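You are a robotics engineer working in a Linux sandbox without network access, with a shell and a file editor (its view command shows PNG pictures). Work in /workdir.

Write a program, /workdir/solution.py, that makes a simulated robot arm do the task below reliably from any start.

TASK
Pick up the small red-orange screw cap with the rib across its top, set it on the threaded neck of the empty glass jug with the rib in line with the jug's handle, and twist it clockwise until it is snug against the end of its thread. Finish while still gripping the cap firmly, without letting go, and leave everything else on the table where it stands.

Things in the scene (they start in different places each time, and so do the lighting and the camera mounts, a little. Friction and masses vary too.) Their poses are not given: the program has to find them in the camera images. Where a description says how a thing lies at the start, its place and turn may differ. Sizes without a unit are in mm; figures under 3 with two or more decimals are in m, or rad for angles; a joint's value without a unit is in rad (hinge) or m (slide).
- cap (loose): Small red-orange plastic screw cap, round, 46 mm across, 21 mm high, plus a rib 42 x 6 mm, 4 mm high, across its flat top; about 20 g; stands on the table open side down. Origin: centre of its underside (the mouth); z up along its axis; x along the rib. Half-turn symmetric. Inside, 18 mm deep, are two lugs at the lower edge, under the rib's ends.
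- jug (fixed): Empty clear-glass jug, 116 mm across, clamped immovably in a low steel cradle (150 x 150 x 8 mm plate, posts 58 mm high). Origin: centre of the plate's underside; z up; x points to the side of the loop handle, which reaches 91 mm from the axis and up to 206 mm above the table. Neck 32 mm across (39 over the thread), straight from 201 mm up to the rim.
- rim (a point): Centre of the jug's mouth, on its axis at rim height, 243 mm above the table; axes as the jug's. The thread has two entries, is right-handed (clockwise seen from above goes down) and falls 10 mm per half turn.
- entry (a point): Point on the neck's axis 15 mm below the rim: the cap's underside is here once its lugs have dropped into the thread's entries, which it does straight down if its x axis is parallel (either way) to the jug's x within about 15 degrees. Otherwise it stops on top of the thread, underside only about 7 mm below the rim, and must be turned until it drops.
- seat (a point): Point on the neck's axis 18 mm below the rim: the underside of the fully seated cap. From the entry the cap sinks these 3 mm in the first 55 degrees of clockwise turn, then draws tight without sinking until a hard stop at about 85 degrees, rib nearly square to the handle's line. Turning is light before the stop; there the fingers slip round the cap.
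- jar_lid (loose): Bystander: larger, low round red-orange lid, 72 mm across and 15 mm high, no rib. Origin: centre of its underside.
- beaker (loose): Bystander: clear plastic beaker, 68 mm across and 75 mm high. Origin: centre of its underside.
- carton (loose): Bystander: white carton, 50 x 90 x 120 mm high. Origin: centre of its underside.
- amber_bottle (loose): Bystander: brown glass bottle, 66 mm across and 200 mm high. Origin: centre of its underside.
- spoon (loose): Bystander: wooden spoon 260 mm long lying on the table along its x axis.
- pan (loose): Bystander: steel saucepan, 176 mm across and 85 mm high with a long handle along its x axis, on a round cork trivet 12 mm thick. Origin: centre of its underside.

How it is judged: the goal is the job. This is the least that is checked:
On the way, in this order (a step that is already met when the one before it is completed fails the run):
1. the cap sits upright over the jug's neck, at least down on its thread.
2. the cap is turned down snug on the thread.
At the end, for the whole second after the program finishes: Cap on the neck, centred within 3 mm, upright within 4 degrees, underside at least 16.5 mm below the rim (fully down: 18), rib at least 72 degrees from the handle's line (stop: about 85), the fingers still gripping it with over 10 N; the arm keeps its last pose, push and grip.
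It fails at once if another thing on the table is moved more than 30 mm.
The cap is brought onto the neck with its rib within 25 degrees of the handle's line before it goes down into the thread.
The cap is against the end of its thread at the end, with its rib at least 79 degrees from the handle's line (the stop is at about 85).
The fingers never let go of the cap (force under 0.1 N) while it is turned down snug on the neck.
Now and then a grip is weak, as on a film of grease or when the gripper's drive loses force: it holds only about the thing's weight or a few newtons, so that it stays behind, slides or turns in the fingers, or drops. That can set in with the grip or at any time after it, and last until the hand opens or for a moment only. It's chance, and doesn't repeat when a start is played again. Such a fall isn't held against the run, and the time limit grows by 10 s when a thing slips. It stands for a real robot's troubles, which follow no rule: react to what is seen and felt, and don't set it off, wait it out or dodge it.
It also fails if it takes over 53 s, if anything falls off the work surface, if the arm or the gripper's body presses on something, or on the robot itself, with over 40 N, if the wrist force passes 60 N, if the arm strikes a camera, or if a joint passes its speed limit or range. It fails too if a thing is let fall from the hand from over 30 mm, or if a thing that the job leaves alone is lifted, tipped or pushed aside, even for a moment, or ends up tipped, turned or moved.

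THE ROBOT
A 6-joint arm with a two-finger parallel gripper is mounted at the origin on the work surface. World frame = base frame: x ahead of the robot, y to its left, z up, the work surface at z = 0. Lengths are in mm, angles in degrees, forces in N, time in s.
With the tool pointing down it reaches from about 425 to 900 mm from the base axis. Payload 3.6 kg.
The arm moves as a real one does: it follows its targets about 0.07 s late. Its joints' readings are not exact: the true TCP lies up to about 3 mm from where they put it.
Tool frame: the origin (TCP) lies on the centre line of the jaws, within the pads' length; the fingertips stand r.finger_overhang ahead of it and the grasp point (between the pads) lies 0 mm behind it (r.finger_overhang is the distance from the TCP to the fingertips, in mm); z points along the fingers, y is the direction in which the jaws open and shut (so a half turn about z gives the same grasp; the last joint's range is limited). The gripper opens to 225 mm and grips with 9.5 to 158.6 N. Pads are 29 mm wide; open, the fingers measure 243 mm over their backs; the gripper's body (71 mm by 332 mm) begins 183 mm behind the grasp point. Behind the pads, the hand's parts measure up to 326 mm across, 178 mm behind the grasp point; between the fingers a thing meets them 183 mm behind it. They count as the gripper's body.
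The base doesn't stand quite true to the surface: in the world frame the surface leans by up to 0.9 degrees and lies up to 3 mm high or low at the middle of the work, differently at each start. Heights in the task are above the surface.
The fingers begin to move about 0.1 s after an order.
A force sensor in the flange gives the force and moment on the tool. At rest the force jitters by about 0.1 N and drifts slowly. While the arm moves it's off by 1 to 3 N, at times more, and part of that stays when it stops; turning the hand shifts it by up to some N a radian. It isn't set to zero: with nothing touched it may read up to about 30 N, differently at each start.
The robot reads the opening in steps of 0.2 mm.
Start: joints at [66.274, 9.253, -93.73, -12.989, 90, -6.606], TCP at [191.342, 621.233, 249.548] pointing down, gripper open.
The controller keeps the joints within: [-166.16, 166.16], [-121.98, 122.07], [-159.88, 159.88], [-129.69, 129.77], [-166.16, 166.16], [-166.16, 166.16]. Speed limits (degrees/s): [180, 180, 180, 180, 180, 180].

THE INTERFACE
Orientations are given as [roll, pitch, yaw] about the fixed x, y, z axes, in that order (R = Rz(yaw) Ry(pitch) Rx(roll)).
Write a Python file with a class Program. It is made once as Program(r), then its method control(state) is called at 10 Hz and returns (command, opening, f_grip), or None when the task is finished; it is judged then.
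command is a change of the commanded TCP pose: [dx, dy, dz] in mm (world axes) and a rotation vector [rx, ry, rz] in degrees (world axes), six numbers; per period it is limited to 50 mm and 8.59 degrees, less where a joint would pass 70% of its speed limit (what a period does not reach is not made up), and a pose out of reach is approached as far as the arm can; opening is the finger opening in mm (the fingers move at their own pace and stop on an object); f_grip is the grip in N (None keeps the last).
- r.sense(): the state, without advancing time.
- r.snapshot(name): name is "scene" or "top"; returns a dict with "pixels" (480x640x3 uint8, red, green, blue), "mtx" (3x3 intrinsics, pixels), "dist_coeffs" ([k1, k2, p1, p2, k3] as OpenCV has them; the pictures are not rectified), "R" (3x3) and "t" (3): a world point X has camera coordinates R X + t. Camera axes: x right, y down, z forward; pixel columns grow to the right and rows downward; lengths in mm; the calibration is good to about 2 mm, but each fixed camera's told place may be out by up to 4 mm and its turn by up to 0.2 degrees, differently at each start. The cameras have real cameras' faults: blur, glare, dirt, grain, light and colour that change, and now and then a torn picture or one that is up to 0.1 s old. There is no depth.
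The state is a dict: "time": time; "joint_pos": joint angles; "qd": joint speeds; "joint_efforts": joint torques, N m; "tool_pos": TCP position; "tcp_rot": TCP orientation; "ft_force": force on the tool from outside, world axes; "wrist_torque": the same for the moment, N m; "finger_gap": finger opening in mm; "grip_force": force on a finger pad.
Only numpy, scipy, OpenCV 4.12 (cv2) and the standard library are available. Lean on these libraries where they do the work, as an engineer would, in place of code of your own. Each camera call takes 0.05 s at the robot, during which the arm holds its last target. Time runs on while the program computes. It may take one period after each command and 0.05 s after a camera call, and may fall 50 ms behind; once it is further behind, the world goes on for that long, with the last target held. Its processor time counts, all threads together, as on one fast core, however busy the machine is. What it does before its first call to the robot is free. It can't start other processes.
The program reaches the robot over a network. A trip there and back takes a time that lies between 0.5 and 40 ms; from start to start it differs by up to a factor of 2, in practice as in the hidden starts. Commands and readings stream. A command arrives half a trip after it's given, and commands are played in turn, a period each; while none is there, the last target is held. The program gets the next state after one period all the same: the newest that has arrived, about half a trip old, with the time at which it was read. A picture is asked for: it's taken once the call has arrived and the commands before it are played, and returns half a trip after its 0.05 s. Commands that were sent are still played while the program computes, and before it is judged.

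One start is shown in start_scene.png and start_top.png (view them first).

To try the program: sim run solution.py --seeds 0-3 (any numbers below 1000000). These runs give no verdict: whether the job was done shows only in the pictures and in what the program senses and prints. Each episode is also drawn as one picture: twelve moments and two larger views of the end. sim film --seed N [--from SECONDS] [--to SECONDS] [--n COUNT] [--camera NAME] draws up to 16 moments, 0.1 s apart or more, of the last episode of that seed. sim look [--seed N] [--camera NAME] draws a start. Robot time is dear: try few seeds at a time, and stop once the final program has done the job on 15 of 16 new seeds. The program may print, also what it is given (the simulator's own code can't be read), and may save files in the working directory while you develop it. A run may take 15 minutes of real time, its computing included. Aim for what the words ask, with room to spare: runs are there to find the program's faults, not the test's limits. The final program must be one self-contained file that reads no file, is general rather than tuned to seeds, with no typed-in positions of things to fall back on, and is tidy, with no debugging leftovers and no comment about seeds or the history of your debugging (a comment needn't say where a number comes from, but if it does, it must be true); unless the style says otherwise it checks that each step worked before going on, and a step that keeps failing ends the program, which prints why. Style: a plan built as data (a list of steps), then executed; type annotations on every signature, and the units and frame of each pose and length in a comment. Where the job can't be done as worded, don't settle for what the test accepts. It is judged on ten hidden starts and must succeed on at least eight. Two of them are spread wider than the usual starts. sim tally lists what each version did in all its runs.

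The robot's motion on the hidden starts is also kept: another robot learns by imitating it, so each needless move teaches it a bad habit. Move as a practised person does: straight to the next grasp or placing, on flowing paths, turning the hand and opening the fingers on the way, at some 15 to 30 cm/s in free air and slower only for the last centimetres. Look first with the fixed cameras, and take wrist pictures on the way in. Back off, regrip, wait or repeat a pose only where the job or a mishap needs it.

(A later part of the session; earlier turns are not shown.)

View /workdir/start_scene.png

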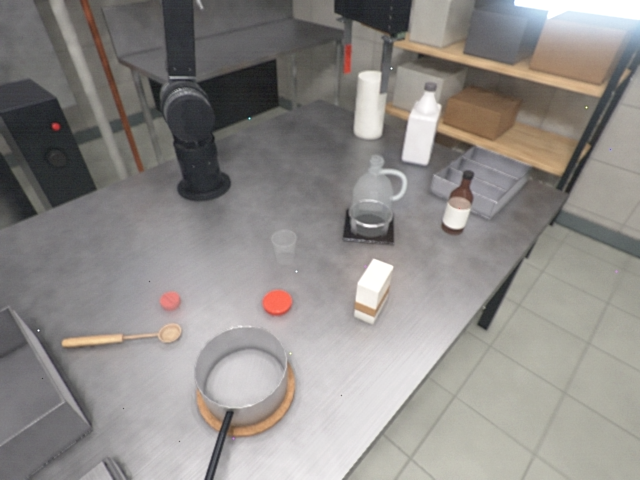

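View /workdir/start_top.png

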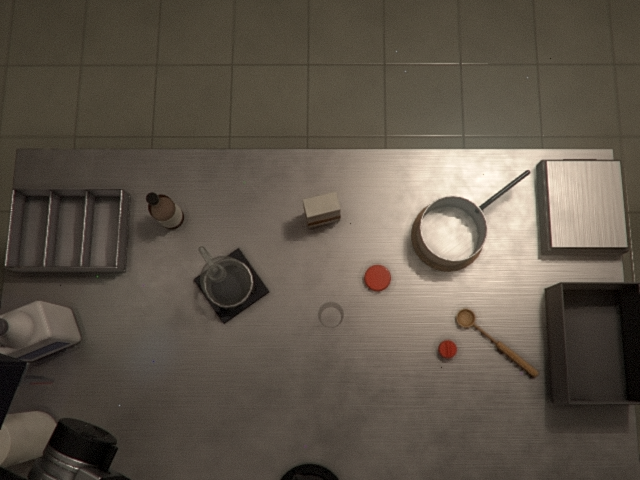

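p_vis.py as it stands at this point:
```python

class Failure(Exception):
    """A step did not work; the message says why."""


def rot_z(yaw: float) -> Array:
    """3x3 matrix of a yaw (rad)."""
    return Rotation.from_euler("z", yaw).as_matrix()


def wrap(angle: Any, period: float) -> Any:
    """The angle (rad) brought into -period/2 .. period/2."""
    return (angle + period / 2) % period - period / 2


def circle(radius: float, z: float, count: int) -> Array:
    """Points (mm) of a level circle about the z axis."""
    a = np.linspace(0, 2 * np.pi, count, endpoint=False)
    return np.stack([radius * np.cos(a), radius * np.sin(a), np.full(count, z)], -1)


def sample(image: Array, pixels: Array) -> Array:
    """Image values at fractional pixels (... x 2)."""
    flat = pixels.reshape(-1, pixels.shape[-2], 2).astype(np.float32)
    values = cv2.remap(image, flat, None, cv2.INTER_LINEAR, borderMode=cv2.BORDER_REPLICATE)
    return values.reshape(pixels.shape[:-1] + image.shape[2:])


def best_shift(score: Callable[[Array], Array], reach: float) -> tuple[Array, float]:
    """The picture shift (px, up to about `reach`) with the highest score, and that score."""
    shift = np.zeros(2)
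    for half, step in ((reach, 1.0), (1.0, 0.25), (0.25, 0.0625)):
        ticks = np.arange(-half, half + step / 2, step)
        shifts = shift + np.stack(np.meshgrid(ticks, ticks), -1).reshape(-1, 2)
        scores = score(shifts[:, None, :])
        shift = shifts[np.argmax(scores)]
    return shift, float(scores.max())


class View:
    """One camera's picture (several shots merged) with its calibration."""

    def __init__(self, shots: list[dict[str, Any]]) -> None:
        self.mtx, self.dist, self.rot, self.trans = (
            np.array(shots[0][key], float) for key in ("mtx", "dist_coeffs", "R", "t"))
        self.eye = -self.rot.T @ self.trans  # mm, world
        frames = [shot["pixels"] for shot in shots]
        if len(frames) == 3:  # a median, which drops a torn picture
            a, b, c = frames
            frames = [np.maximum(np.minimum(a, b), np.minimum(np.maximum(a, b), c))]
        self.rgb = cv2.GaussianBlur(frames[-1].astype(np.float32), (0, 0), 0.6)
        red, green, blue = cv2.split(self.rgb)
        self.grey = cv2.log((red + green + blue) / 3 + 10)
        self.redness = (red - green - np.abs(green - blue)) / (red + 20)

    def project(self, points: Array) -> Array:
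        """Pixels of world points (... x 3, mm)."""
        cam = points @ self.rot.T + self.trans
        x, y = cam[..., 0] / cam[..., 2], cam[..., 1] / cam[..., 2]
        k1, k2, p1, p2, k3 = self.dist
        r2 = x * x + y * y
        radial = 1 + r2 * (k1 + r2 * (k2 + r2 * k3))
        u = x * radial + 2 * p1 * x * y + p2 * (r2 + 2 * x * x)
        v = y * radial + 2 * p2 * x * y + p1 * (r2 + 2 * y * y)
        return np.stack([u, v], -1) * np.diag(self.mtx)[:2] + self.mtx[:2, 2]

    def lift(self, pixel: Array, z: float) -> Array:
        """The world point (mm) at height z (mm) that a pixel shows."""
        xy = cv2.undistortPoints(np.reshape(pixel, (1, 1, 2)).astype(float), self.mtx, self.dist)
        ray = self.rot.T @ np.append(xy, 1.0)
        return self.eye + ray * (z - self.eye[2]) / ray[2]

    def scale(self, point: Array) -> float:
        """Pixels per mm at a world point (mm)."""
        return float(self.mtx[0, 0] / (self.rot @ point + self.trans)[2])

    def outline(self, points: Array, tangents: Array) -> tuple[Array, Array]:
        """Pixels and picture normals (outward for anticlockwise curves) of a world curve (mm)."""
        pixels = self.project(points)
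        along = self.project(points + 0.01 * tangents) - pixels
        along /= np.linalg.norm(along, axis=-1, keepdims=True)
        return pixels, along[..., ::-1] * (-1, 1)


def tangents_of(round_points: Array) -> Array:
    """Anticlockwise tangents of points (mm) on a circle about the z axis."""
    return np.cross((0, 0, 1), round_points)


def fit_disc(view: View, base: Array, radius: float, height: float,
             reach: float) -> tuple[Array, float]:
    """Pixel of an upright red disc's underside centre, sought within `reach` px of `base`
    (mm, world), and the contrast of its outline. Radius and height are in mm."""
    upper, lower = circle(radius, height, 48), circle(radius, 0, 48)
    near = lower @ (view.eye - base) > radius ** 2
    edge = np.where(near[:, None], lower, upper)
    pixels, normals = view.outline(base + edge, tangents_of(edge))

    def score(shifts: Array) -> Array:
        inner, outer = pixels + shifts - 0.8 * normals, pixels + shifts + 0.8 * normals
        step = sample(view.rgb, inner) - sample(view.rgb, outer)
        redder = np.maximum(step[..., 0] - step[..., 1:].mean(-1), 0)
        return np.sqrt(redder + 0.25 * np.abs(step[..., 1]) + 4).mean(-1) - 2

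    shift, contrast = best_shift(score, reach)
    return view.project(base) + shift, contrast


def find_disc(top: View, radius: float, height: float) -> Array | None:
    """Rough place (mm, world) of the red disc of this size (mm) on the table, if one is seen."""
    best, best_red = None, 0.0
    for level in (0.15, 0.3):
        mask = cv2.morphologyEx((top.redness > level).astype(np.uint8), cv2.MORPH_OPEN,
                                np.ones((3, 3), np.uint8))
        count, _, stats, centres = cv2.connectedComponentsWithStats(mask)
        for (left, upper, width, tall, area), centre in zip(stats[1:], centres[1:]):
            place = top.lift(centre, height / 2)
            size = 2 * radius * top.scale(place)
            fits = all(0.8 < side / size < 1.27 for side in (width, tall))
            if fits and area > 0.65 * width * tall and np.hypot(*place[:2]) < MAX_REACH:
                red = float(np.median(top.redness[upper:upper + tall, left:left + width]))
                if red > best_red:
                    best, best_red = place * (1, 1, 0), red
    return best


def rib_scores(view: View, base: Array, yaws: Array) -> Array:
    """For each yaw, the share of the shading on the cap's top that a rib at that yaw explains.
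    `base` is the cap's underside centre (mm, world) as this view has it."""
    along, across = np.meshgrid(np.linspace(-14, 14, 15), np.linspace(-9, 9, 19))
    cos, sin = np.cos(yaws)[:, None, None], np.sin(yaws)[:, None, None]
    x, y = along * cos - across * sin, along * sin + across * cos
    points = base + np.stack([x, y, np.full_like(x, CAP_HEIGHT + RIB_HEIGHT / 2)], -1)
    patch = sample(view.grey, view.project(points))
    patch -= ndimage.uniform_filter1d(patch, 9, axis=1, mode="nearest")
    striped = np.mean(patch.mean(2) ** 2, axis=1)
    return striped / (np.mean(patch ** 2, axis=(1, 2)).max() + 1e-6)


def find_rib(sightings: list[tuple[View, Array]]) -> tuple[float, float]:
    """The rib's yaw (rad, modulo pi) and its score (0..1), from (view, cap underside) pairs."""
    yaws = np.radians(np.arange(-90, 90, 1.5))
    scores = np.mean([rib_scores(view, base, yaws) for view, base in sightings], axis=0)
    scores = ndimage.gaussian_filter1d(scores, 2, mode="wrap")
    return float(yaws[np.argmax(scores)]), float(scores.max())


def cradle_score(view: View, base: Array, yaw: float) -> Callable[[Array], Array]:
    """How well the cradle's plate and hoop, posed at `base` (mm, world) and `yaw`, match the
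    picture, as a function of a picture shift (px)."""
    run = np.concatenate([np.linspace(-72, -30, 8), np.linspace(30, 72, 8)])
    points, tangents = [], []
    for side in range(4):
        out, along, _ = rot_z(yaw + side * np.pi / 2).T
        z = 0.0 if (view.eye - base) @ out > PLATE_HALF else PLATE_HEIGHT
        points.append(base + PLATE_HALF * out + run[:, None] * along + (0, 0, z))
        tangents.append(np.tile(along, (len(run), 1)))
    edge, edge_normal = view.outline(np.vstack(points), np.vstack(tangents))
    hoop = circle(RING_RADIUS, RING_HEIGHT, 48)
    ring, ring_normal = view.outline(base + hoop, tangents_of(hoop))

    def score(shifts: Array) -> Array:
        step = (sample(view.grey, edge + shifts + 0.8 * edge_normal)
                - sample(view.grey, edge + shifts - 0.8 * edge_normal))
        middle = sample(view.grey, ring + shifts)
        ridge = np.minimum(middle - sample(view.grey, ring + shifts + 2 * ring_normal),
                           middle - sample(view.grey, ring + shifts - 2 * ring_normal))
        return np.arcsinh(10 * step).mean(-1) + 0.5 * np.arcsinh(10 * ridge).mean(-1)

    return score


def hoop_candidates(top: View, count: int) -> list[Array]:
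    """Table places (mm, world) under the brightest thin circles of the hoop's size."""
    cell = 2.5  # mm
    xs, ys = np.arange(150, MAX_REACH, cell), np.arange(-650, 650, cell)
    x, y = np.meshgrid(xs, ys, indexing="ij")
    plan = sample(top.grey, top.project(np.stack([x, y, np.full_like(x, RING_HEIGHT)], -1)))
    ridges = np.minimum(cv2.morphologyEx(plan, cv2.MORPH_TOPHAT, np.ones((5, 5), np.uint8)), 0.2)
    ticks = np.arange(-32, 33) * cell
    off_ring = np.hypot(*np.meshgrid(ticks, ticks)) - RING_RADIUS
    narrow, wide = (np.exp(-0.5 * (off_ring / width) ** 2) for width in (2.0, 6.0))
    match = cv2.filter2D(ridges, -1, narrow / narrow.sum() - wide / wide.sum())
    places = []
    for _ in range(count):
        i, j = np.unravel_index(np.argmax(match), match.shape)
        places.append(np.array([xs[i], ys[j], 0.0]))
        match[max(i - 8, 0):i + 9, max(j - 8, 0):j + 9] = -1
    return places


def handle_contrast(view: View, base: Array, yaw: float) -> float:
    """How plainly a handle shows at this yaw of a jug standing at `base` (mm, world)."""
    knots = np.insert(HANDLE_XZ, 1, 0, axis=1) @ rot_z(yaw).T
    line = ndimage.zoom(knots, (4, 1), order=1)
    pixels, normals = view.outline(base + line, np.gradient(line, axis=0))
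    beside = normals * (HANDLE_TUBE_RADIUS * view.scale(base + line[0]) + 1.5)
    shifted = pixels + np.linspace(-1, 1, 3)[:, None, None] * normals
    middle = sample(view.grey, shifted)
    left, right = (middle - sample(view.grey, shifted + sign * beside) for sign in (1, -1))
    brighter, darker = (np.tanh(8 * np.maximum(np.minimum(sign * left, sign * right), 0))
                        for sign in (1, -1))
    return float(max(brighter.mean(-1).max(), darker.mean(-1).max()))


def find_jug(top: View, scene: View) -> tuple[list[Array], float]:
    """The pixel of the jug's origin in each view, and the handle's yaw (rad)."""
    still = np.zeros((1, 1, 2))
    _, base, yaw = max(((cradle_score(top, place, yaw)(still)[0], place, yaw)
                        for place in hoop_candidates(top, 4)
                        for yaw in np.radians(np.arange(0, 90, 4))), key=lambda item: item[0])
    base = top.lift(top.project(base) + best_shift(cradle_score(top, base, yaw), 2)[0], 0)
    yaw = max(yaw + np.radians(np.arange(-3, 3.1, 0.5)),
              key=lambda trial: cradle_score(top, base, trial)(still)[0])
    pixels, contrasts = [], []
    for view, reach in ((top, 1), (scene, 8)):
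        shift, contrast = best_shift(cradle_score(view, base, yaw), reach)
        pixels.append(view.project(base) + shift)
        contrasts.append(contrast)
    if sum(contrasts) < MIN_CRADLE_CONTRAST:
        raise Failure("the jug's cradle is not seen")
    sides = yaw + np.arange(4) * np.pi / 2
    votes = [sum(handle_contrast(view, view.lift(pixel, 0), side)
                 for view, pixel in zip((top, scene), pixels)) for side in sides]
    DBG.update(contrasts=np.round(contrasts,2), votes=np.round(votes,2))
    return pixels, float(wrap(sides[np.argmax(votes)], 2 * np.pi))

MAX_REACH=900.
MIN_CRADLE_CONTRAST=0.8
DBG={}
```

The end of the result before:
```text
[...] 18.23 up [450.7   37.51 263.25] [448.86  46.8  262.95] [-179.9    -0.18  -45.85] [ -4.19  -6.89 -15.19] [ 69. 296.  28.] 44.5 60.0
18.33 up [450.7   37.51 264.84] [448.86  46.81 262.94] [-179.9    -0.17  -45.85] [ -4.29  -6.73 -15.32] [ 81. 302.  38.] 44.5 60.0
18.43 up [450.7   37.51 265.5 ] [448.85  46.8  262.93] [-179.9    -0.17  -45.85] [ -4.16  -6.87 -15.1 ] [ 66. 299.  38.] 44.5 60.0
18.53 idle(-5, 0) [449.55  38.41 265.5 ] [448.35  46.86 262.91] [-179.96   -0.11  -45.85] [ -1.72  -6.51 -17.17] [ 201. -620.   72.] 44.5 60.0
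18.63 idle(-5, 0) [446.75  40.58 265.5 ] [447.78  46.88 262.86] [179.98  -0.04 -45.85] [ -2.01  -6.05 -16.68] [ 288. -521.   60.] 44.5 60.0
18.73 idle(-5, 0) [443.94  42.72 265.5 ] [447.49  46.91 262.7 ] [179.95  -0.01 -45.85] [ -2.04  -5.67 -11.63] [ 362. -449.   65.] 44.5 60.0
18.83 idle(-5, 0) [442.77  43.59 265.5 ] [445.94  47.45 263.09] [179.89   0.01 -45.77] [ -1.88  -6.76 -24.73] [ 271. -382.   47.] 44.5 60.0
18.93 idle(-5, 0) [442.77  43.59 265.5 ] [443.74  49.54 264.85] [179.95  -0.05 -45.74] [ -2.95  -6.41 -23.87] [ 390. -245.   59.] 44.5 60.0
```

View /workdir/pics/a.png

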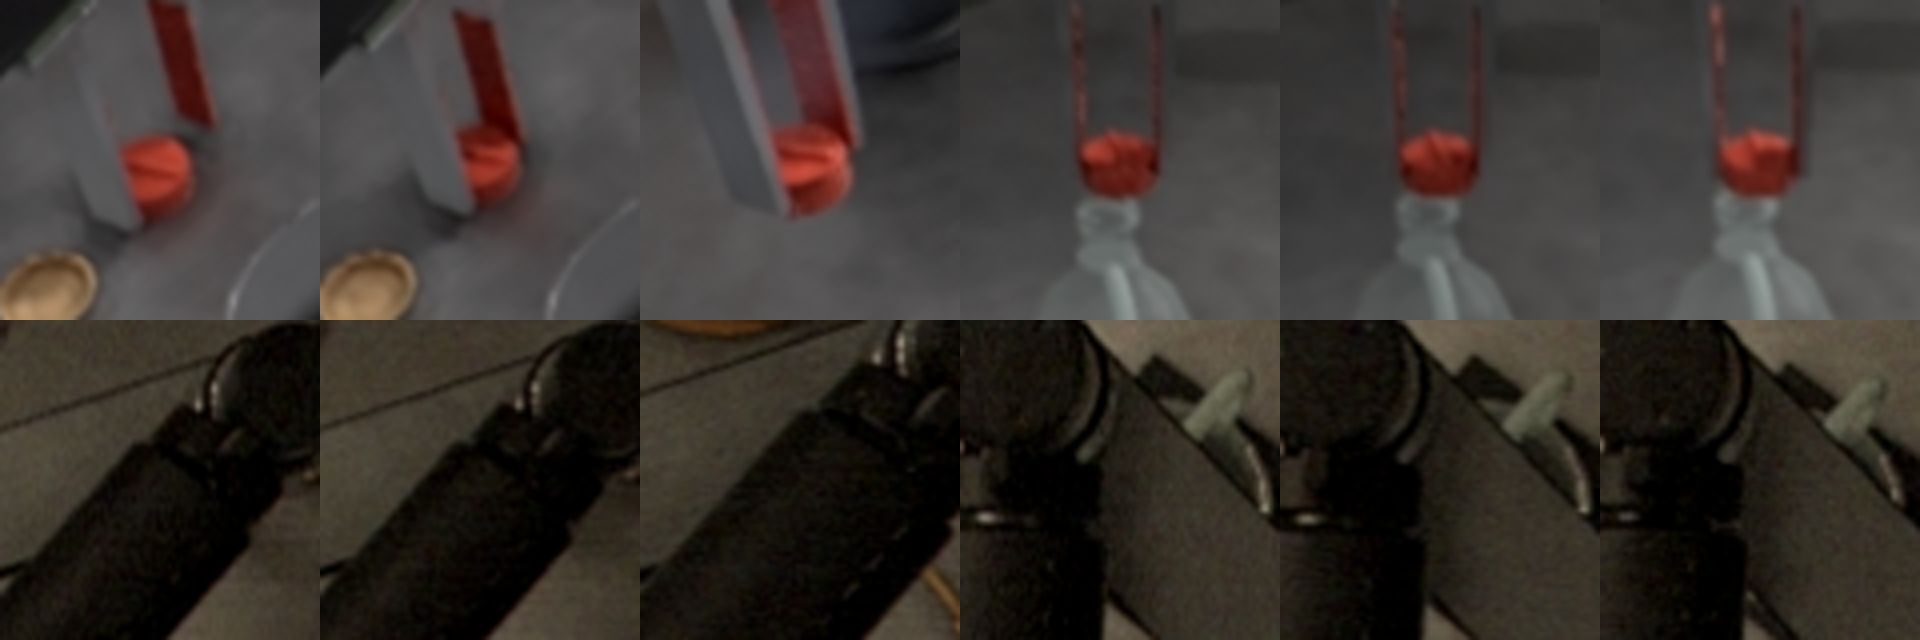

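```bash
cd /workdir; python3 - <<'E'
s=open('p_vis.py').read()
s=s[:s.index('MAX_REACH=900.')]
s=s.replace('''def fit_disc(view: View, base: Array, radius: float, height: float,
             reach: float) -> tuple[Array, float]:
    """Pixel of an upright red disc's underside centre, sought within `reach` px of `base`
    (mm, world), and the contrast of its outline. Radius and height are in mm."""''','''def clear_of_fingers(view: View, pixels: Array, tcp: Array, yaw: float) -> Array:
    """Which pixels miss both fingers of a hand shut on the cap at `tcp` (mm, world) and `yaw`."""
    clear = np.ones(len(pixels), bool)
    for side in (1, -1):
        corners = np.array([(x, side * y, z) for x in (-PAD_HALF_WIDTH, PAD_HALF_WIDTH)
                            for y in (CAP_RADIUS, CAP_RADIUS + FINGER_THICKNESS)
                            for z in (-12, 80)])
        hull = cv2.convexHull(view.project(tcp + corners @ rot_z(yaw).T).astype(np.float32))
        clear &= [cv2.pointPolygonTest(hull, tuple(p), True) < -0.7 for p in pixels]
    return clear


def fit_disc(view: View, base: Array, radius: float, height: float, reach: float,
             hand: tuple[Array, float] | None = None) -> tuple[Array, float]:
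    """Pixel of an upright red disc's underside centre, sought within `reach` px of `base`
    (mm, world), and the contrast of its outline. Radius and height are in mm; `hand` is the
    TCP (mm, world) and yaw of a hand that holds the disc."""''')
s=s.replace('''    pixels, normals = view.outline(base + edge, tangents_of(edge))

''','''    pixels, normals = view.outline(base + edge, tangents_of(edge))
    if hand is not None:
        clear = clear_of_fingers(view, pixels, *hand)
        pixels, normals = pixels[clear], normals[clear]

''')
open('p_vis.py','w').write(s)
E
cat >> p_head.py <<'E'
# The hand and arm, mm.
PAD_HALF_WIDTH, FINGER_THICKNESS = 14.5, 9.0
BODY_HALF_LENGTH, BODY_HALF_WIDTH = 166.0, 35.5
SIDE_OFFSET = 75.0  # the TCP lies this far to the left of the arm's plane
MAX_REACH = 900.0
WRIST_RANGE = np.radians(160)
PERIOD = 0.1  # s
UP = np.array([0.0, 0.0, 1.0])

MIN_CRADLE_CONTRAST = 1.5
OPENING = 72.0
GRIP = 60.0
TIP_CLEARANCE = 6.0
SPEED, ACCELERATION, TURN_RATE = 280.0, 600.0, np.radians(60)
DBG={}

E
cat > p_est.py <<'E'

class Survey:
    """Joint least-squares estimate of where the things are and of how the cameras, the table
    and the arm's readings are off, from everything seen so far."""

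    # Unknowns and their prior spreads: turns in mrad, slopes in mm/m, the rest in mm (world).
    SPREADS = {
        "top": [1.7] * 3 + [2.2] * 3,  # the camera's turn and shift, in its own frame
        "scene": [1.7] * 3 + [2.2] * 3,
        "table": [1.8, 7.0, 7.0],  # height at the middle of the work, slopes along x and y
        "arm": [1.3] * 3,  # true TCP less its reading, at the jug
        "arm_at_cap": [0.9] * 3,  # how that differs where the cap is picked up
        "jug": [1e3] * 2, "lid": [1e3] * 2, "cap": [1e3] * 2,
        "slip": [0.3, 0.3, 0.5],  # the cap's shift in the hand, hand frame
    }
    MIDDLE = np.array([550.0, 0.0])

    def __init__(self, views: dict[str, View]) -> None:
        self.views = views
        ends = np.cumsum([len(spread) for spread in self.SPREADS.values()])
        self.index = {name: slice(end - len(spread), end)
                      for (name, spread), end in zip(self.SPREADS.items(), ends)}
        self.spread = np.concatenate(list(self.SPREADS.values()))
        self.x = np.zeros(ends[-1])
        self.facts: dict[str, Callable[[], Array]] = {}
        self.grasp: tuple[Array, Array] = (np.zeros(3), np.eye(3))  # TCP reading (mm), its axes

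    def __getitem__(self, name: str) -> Array:
        return self.x[self.index[name]]

    def on_table(self, name: str, height: float = 0.0) -> Array:
        """The point (mm, world) this high (mm) on a thing's axis."""
        level, slope = self["table"][0], self["table"][1:] / 1000
        foot = np.append(self[name], level + slope @ (self[name] - self.MIDDLE))
        return foot + height * np.append(-slope, 1)

    def cap_in_hand(self) -> Array:
        """The held cap's underside centre in the tool frame (mm); the jaws centre it along y."""
        tcp, axes = self.grasp
        offset = axes.T @ (self.on_table("cap") - tcp - self["arm"] - self["arm_at_cap"])
        return offset * (1, 0, 1) + self["slip"]

    def held_cap(self, tcp: Array, axes: Array) -> Array:
        """The held cap's underside centre (mm, world) at a TCP reading near the jug."""
        return tcp + self["arm"] + axes @ self.cap_in_hand()

    def apparent(self, camera: str, point: Array) -> Array:
        """Where a camera's told calibration puts a world point (mm)."""
        view, error = self.views[camera], self[camera]
        cam = view.rot @ point + view.trans
        a, b, c = error[:3] / 1000
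        return point + (np.array([[0, -c, b], [c, 0, -a], [-b, a, 0]]) @ cam + error[3:]) @ view.rot

    def saw(self, key: str, camera: str, point: Callable[[], Array], pixel: Array,
            spread: float = 0.25) -> None:
        """Note that a camera showed a point at a pixel, good to `spread` px."""
        view = self.views[camera]
        self.facts[f"{key} {camera}"] = lambda: (
            view.project(self.apparent(camera, point())) - pixel) / spread

    def saw_on_table(self, name: str, camera: str, pixel: Array) -> None:
        """Note the pixel of a thing's origin."""
        self[name][:] = self.views[camera].lift(pixel, 0)[:2]
        self.saw(name, camera, lambda: self.on_table(name), pixel)

    def solve(self) -> None:
        """Bring the estimate up to date."""
        def residuals(x: Array) -> Array:
            self.x = x
            return np.concatenate([x / self.spread] + [fact() for fact in self.facts.values()])

        fit = optimize.least_squares(residuals, self.x, method="lm", x_scale=1.0, ftol=1e-2)
        self.x = fit.x
        DBG['fit']=fit


def along_arc(start: Array, end: Array, share: Any) -> Array:
    """Points (mm, world) a share of the way from start to end, swinging about the base."""
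    a, b = (np.array([np.hypot(p[0], p[1]), np.arctan2(p[1], p[0]), p[2]]) for p in (start, end))
    radius, angle, z = (a + np.multiply.outer(share, b - a)).T
    return np.stack([radius * np.cos(angle), radius * np.sin(angle), z], -1)


def flowing_path(waypoints: list[Array], yaws: tuple[float, float],
                 turn_between: tuple[float, float], end_speed: float) -> list[tuple[Array, float]]:
    """TCP place (mm, world) and yaw for each period of one move through rounded waypoints.
    The hand turns between `turn_between` = (mm after the start, mm before the end), and the last
    centimetres go at `end_speed` (mm/s)."""
    def resampled(line: Array) -> tuple[Array, Array]:
        run = np.append(0, np.cumsum(np.linalg.norm(np.diff(line, axis=0), axis=1) + 1e-9))
        even = np.linspace(0, run[-1], max(int(run[-1] / 2), 8))
        return np.stack([np.interp(even, run, axis) for axis in line.T], -1), even

    line, _ = resampled(np.vstack([along_arc(a, b, np.linspace(0, 1, 30))
                                   for a, b in zip(waypoints, waypoints[1:])]))
    padded = np.pad(line, ((80, 80), (0, 0)), mode="reflect", reflect_type="odd")
    line, run = resampled(ndimage.gaussian_filter1d(padded, 18, axis=0)[80:-80])
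    length, step = run[-1], run[1]
    first, last = (min(margin, length / 3) for margin in turn_between)
    share = np.clip((run - first) / (length - first - last), 0, 1)
    yaw = yaws[0] + (yaws[1] - yaws[0]) * share * share * (3 - 2 * share)
    bend = np.linalg.norm(np.gradient(np.gradient(line, step, axis=0), step, axis=0), axis=1)
    speed = np.minimum(SPEED, np.sqrt(1.5 * ACCELERATION / (bend + 1e-9)))
    speed = np.minimum(speed, TURN_RATE / (np.abs(np.gradient(yaw, step)) + 1e-9))
    speed[run > length - 20] = np.minimum(speed[run > length - 20], end_speed)
    speed[[0, -1]] = 0
    apart = np.abs(run[:, None] - run)
    speed = np.sqrt((speed ** 2 + 2 * ACCELERATION * apart).min(axis=1))
    clock = np.append(0, np.cumsum(2 * step / (speed[1:] + speed[:-1])))
    ticks = np.linspace(0, clock[-1], int(np.ceil(clock[-1] / PERIOD)) + 1)[1:]
    places = np.stack([np.interp(ticks, clock, axis) for axis in line.T], -1)
    return list(zip(places, np.interp(ticks, clock, yaw)))


def wrist_angle(place: Array, yaw: float) -> float:
    """The last joint's angle (rad) with the hand pointing down at `place` (mm, world) and `yaw`."""
    return np.arctan2(place[1], place[0]) - np.arcsin(SIDE_OFFSET / np.hypot(*place[:2])) - yaw


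def body_clearance(cap: Array, yaw: float, jug: Array, jug_yaw: float) -> float:
    """Level distance (mm) from the hand's body over the cap to the jug's neck and handle."""
    spine = jug + np.linspace(0, 75, 6)[:, None] * rot_z(jug_yaw)[:, 0]
    local = np.abs((spine - cap) @ rot_z(yaw))[:, :2] - (BODY_HALF_WIDTH, BODY_HALF_LENGTH)
    return float(np.linalg.norm(np.maximum(local, 0), axis=1).min()) - 22


def finger_clutter(top: View, cap: Array, yaw: float) -> float:
    """Share (0..1) of the table under the open fingers that shows something coloured."""
    x, y = np.meshgrid(np.linspace(-22, 22, 12), np.linspace(33, 56, 8))
    under = np.stack([x, y, np.full_like(x, 10)], -1).reshape(-1, 3)
    points = cap + np.vstack([under, under * (1, -1, 1)]) @ rot_z(yaw).T
    colour, around = (np.log(sample(top.rgb, top.project(p)) + 10)
                      for p in (points, cap + circle(60, 0, 60)))
    warmth = colour[:, 0] - colour[:, 2] - np.median(around[:, 0] - around[:, 2])
    return float(np.mean(warmth > 0.25))


def choose_yaws(top: View, eye: Array, hand_yaw: float, cap: Array, rib_yaw: float,
                jug: Array, jug_yaw: float) -> tuple[float, float]:
    """The hand's yaws at the cap and over the jug: little turning, room for the fingers, the body
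    and the twist, and the held cap in sight of the camera at `eye`. Places in mm, world."""
    sight = np.arctan2(*(eye - jug)[1::-1])
    options = []
    for pick in np.radians(np.arange(-180, 180, 5)):
        if abs(wrist_angle(cap, pick)) > WRIST_RANGE:
            continue
        crowding = (20 * finger_clutter(top, cap, pick)
                    + max(35 - body_clearance(cap, pick, jug, jug_yaw), 0))
        for half_turns in (-1, 0, 1):
            place = pick + wrap(jug_yaw - rib_yaw, np.pi) + half_turns * np.pi
            wrist = wrist_angle(jug, place)
            if -WRIST_RANGE + np.radians(25) < wrist < WRIST_RANGE - np.radians(115):
                turning = 0.5 * abs(pick - hand_yaw) + abs(place - pick)
                hidden = 5 * wrap(place - sight, np.pi) ** 2
                options.append((crowding + turning + hidden, pick, place))
    _, pick, place = min(options)
    return float(pick), float(place)

E
cat > p_exp.py <<'E'
import pickle, os
def axes_of(st): return Rotation.from_euler('xyz',st['tcp_rot'],degrees=True).as_matrix()
class Program:
    def __init__(s,r):
        s.r=r; s.log=[]; s.pics=[]
        s.st=r.sense()
        sh={n:[r.snapshot(n) for _ in range(3)] for n in('top','scene')}; s.sh=sh
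        top,sc=View(sh['top']),View(sh['scene']); V=dict(top=top,scene=sc); S=s.S=Survey(V); s.V=V
        for n,rr,h in(('cap',23,21),('lid',36,15)):
            c=find_disc(top,rr,h); px=[fit_disc(top,c,rr,h,3)[0],fit_disc(sc,c,rr,h,9)[0]]
            for cam,p in zip(V,px): S.saw_on_table(n,cam,p)
            if n=='cap': s.rib,_=find_rib([(v,v.lift(p,0)) for v,p in zip(V.values(),px)])
        px,s.jy=find_jug(top,sc)
        for cam,p in zip(V,px): S.saw_on_table('jug',cam,p)
        S.solve()
        s.p=s.st['tool_pos'].copy(); s.R=Rotation.from_euler('xyz',s.st['tcp_rot'],degrees=True); s.yaw=np.radians(s.st['tcp_rot'][2])
        s.op=72;s.f=60; s.tag=''; s.g=s.run(); s.sc=sc
    def go(s,p,yaw=None):
        if yaw is not None: s.yaw=yaw
        R=Rotation.from_euler('xyz',[np.pi,0,s.yaw]); d=[*(p-s.p),*(R*s.R.inv()).as_rotvec(degrees=True)]; s.p=np.array(p,float); s.R=R
        yield d,s.op,s.f
    def glide(s,w,yaw,tb,es):
        for p,y in flowing_path([s.p]+w,(s.yaw,yaw),tb,es): yield from s.go(p,y)
    def mv(s,p,T):
        p0=s.p.copy(); n=int(T*10)
        for i in range(1,n+1): yield from s.go(p0+(p-p0)*i/n)
    def wait(s,n):
        for _ in range(n): yield from s.go(s.p)
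    def snap(s,tag):
        a=s.r.snapshot('scene'); st=s.r.sense(); s.pics.append((tag,st,a,a)); return View([a]),st
    def ft(s): return np.r_[s.st['ft_force'],s.st['wrist_torque']*1000]
    def run(s):
        S=s.S; cap=S.on_table('cap'); jug=S.on_table('jug',243)
        gy,yj=choose_yaws(s.V['top'],s.sc.eye,s.yaw,cap,s.rib,jug,s.jy)
        print(cap,jug,np.degrees([s.rib,s.jy,gy,yj]))
        g=cap+17*UP; lv=lambda p,z:np.array([p[0],p[1],z]); D=np.linalg.norm((g-s.p)[:2]); d=np.linalg.norm((g-jug)[:2])
        yield from s.glide([lv(along_arc(s.p,g,.15),300),lv(along_arc(g,s.p,np.clip(d-130,0,300)/D),300),lv(g,140),g],gy,(0,120),70)
        yield from s.wait(2); s.op=0; s.tag='close'; yield from s.wait(5)
        v,st=s.snap('grip'); S.grasp=(st['tool_pos'],axes_of(st)); s.tag='lift'
        H=jug+(17+14)*UP
        yield from s.glide([lv(g,140),lv(along_arc(H,g,min(110/d,.8)),H[2]+25),H],yj,(100,30),120)
        yield from s.wait(3)
        v,st=s.snap('hover'); tcp,ax=st['tool_pos'],axes_of(st)
        b=S.apparent('scene',S.held_cap(tcp,ax)); px,c=fit_disc(v,b,23,21,5,(b-ax@S.cap_in_hand(),s.yaw))
        print('hover',px-v.project(b),c, np.degrees(find_rib([(v,v.lift(px,b[2]))])))
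        S.saw('held','scene',lambda:S.held_cap(tcp,ax),px); S.solve()
        err=S.on_table('jug',243)-S.held_cap(tcp,ax); print('err',err,'inhand',S.cap_in_hand()); 
        H=s.p+err; print('target tcp',tcp+err); Rj=rot_z(s.jy); s.target=tcp+err
        yield from s.mv(H+5*UP,.5)
        for off in OFFS:
            s.tag=f'idle{off}'
            yield from s.mv(H+Rj@[*off,5],.3); yield from s.wait(3); f0=s.ft(); s.tag=f'down{off}'
            while s.p[2]>H[2]-22:
                yield from s.go(s.p-.9*UP)
                if np.linalg.norm((s.ft()-f0)[:3])>5: break
            s.tag=f'hold{off}'; yield from s.wait(5); f=s.ft()-f0
            print(off,((s.st['tool_pos']-s.target)@Rj).round(1),(f[:3]@Rj).round(1),(f[3:]@Rj).round(0))
            s.tag='up'; yield from s.mv(np.array([*s.p[:2],H[2]+6]),.4); yield from s.wait(1)
    def control(s,st):
        s.st=st; c=next(s.g,None); s.log.append((s.tag,st,s.yaw,s.p.copy()))
        if c is None or st['time']>52:
            k=len(os.listdir('data'));pickle.dump(dict(log=s.log,pics=s.pics,sh=s.sh,jy=s.jy),open(f'data/e{k}.pkl','wb')); print(k); return None
        return c
OFFS=[(0,0),(2,0),(-2,0),(4,0),(-4,0),(0,2.5),(0,-2.5),(0,5),(0,-5),(6.5,0),(-6.5,0)]
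E
cat p_head.py p_vis.py p_est.py p_exp.py > exp.py; sim run exp.py --seeds 2-3
```

```text
seed 2: ran (42.46 s)
  peaks (forces smoothed over 0.04 s; joint_speed as a share of its limit): {'wrist_N': 15.46, 'joint_speed': 0.45}
  printed:
    [ 474.57939517 -334.72196539   -1.25859629] [446.22237671  38.73819723 243.42859585] [ 27.  -37.5  20.  -44.5]
    hover [ 0.125  -0.0625] 3.695483684539795 [-39.          43.68640903]
    err [ -0.266548    -1.15997086 -13.83002696] inhand [-1.39651832e-01 -4.06470246e-03  1.76112304e+01]
    target tcp [446.11930009  38.39301966 261.04923169]
    (0, 0) [  0.4  -1.1 -10.5] [ 0.2 -6.   0.8] [-1938.   -67.   -20.]
    (2, 0) [ 2.  -0.5 -7.8] [-2.5 -5.3  2. ] [-1997.   529.   -28.]
    (-2, 0) [-0.9 -0.2 -6.4] [-0.4 -0.5  9.5] [-183. -283.   -8.]
    (4, 0) [ 4.   0.  -2.9] [-6.1  1.4  5. ] [ 171. 2301.  -21.]
    (-4, 0) [-3.2 -0.5 -2.9] [ 5.7 -0.   6.1] [ -151. -2321.    -4.]
    (0, 2.5) [ 1.   2.4 -6.5] [ 3.7 -9.9  7.9] [-3228. -1412.   -34.]
    (0, -2.5) [  0.5  -2.6 -12.6] [-0.3  5.3  1.7] [1993.  -63.    8.]
    (0, 5) [ 1.1  3.6 -1.7] [-1.7 -8.2  6.2] [-3013.   601.   -27.]
    (0, -5) [ 1.1 -4.8 -6. ] [-0.3 -0.2  9. ] [108. 262.   0.]
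    (6.5, 0) [8.  0.3 0.6] [-0.3 -1.7  9.5] [-337.  338.    8.]
    (-6.5, 0) [-5.9 -0.   0.1] [0.  0.3 7.4] [ -41. -220.  -10.]
    14
seed 3: ran (43.13 s, 0.07 s of it while the program computed)
  peaks (forces smoothed over 0.04 s; joint_speed as a share of its limit): {'wrist_N': 28.37, 'joint_speed': 0.32}
  printed:
    [ 6.15807285e+02 -1.07246402e+02  3.66403049e-03] [556.86742394 213.64009462 243.23054336] [ 40.5   8.  140.  107.5]
    hover [ 0.125 -0.25 ] 5.1927947998046875 [ 9.         51.17171921]
    err [ -0.30456273  -0.57971646 -14.26864013] inhand [ 2.61837595e-02 -1.70207509e-03  1.71318361e+01]
    target tcp [556.72508079 213.24170448 260.46327134]
    (0, 0) [  0.2  -0.3 -14.7] [-17.3  -5.7  21.2] [-2051.  6536.   -43.]
    (2, 0) [ 1.6  0.5 -4. ] [-7.1  0.5  5.1] [ 320. 2467.   -3.]
    (-2, 0) [ -1.6  -0.5 -13.6] [ 5.4 -2.1  0.2] [ -612. -1814.   -12.]
    (4, 0) [ 5.2  0.7 -0.2] [-0.7 -0.5 10.4] [141. 466. -10.]
    (-4, 0) [-2.8  0.1 -5.7] [10.9 -0.1 -0.5] [-2.00e+00 -4.09e+03 -6.00e+00]
    (0, 2.5) [ 0.3  2.2 -8.9] [ 0.3 -3.   5.7] [-1070.   -10.   -10.]
    (0, -2.5) [ 0.7 -2.3 -7.3] [-3.1 -1.7 11.1] [-293. 1238.   26.]
    (0, 5) [ 0.1  5.  -4.5] [-1.7 -6.2  5.1] [-2344.   716.    -8.]
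    (0, -5) [ 0.8 -4.8 -7.2] [-4.2 -1.4 10.1] [-191. 1520.   63.]
    (6.5, 0) [8.3 0.4 0.4] [-2.2 -0.6 14.8] [ -21. 1090.    2.]
    (-6.5, 0) [-5.7  0.3 -0.8] [-0.3  0.3  6.7] [ -60. -232.  -15.]
    13
seed 2 drawn, picture: /workdir/pics/film_15_2.png
seed 3 drawn, picture: /workdir/pics/film_15_3.png
2 run
```

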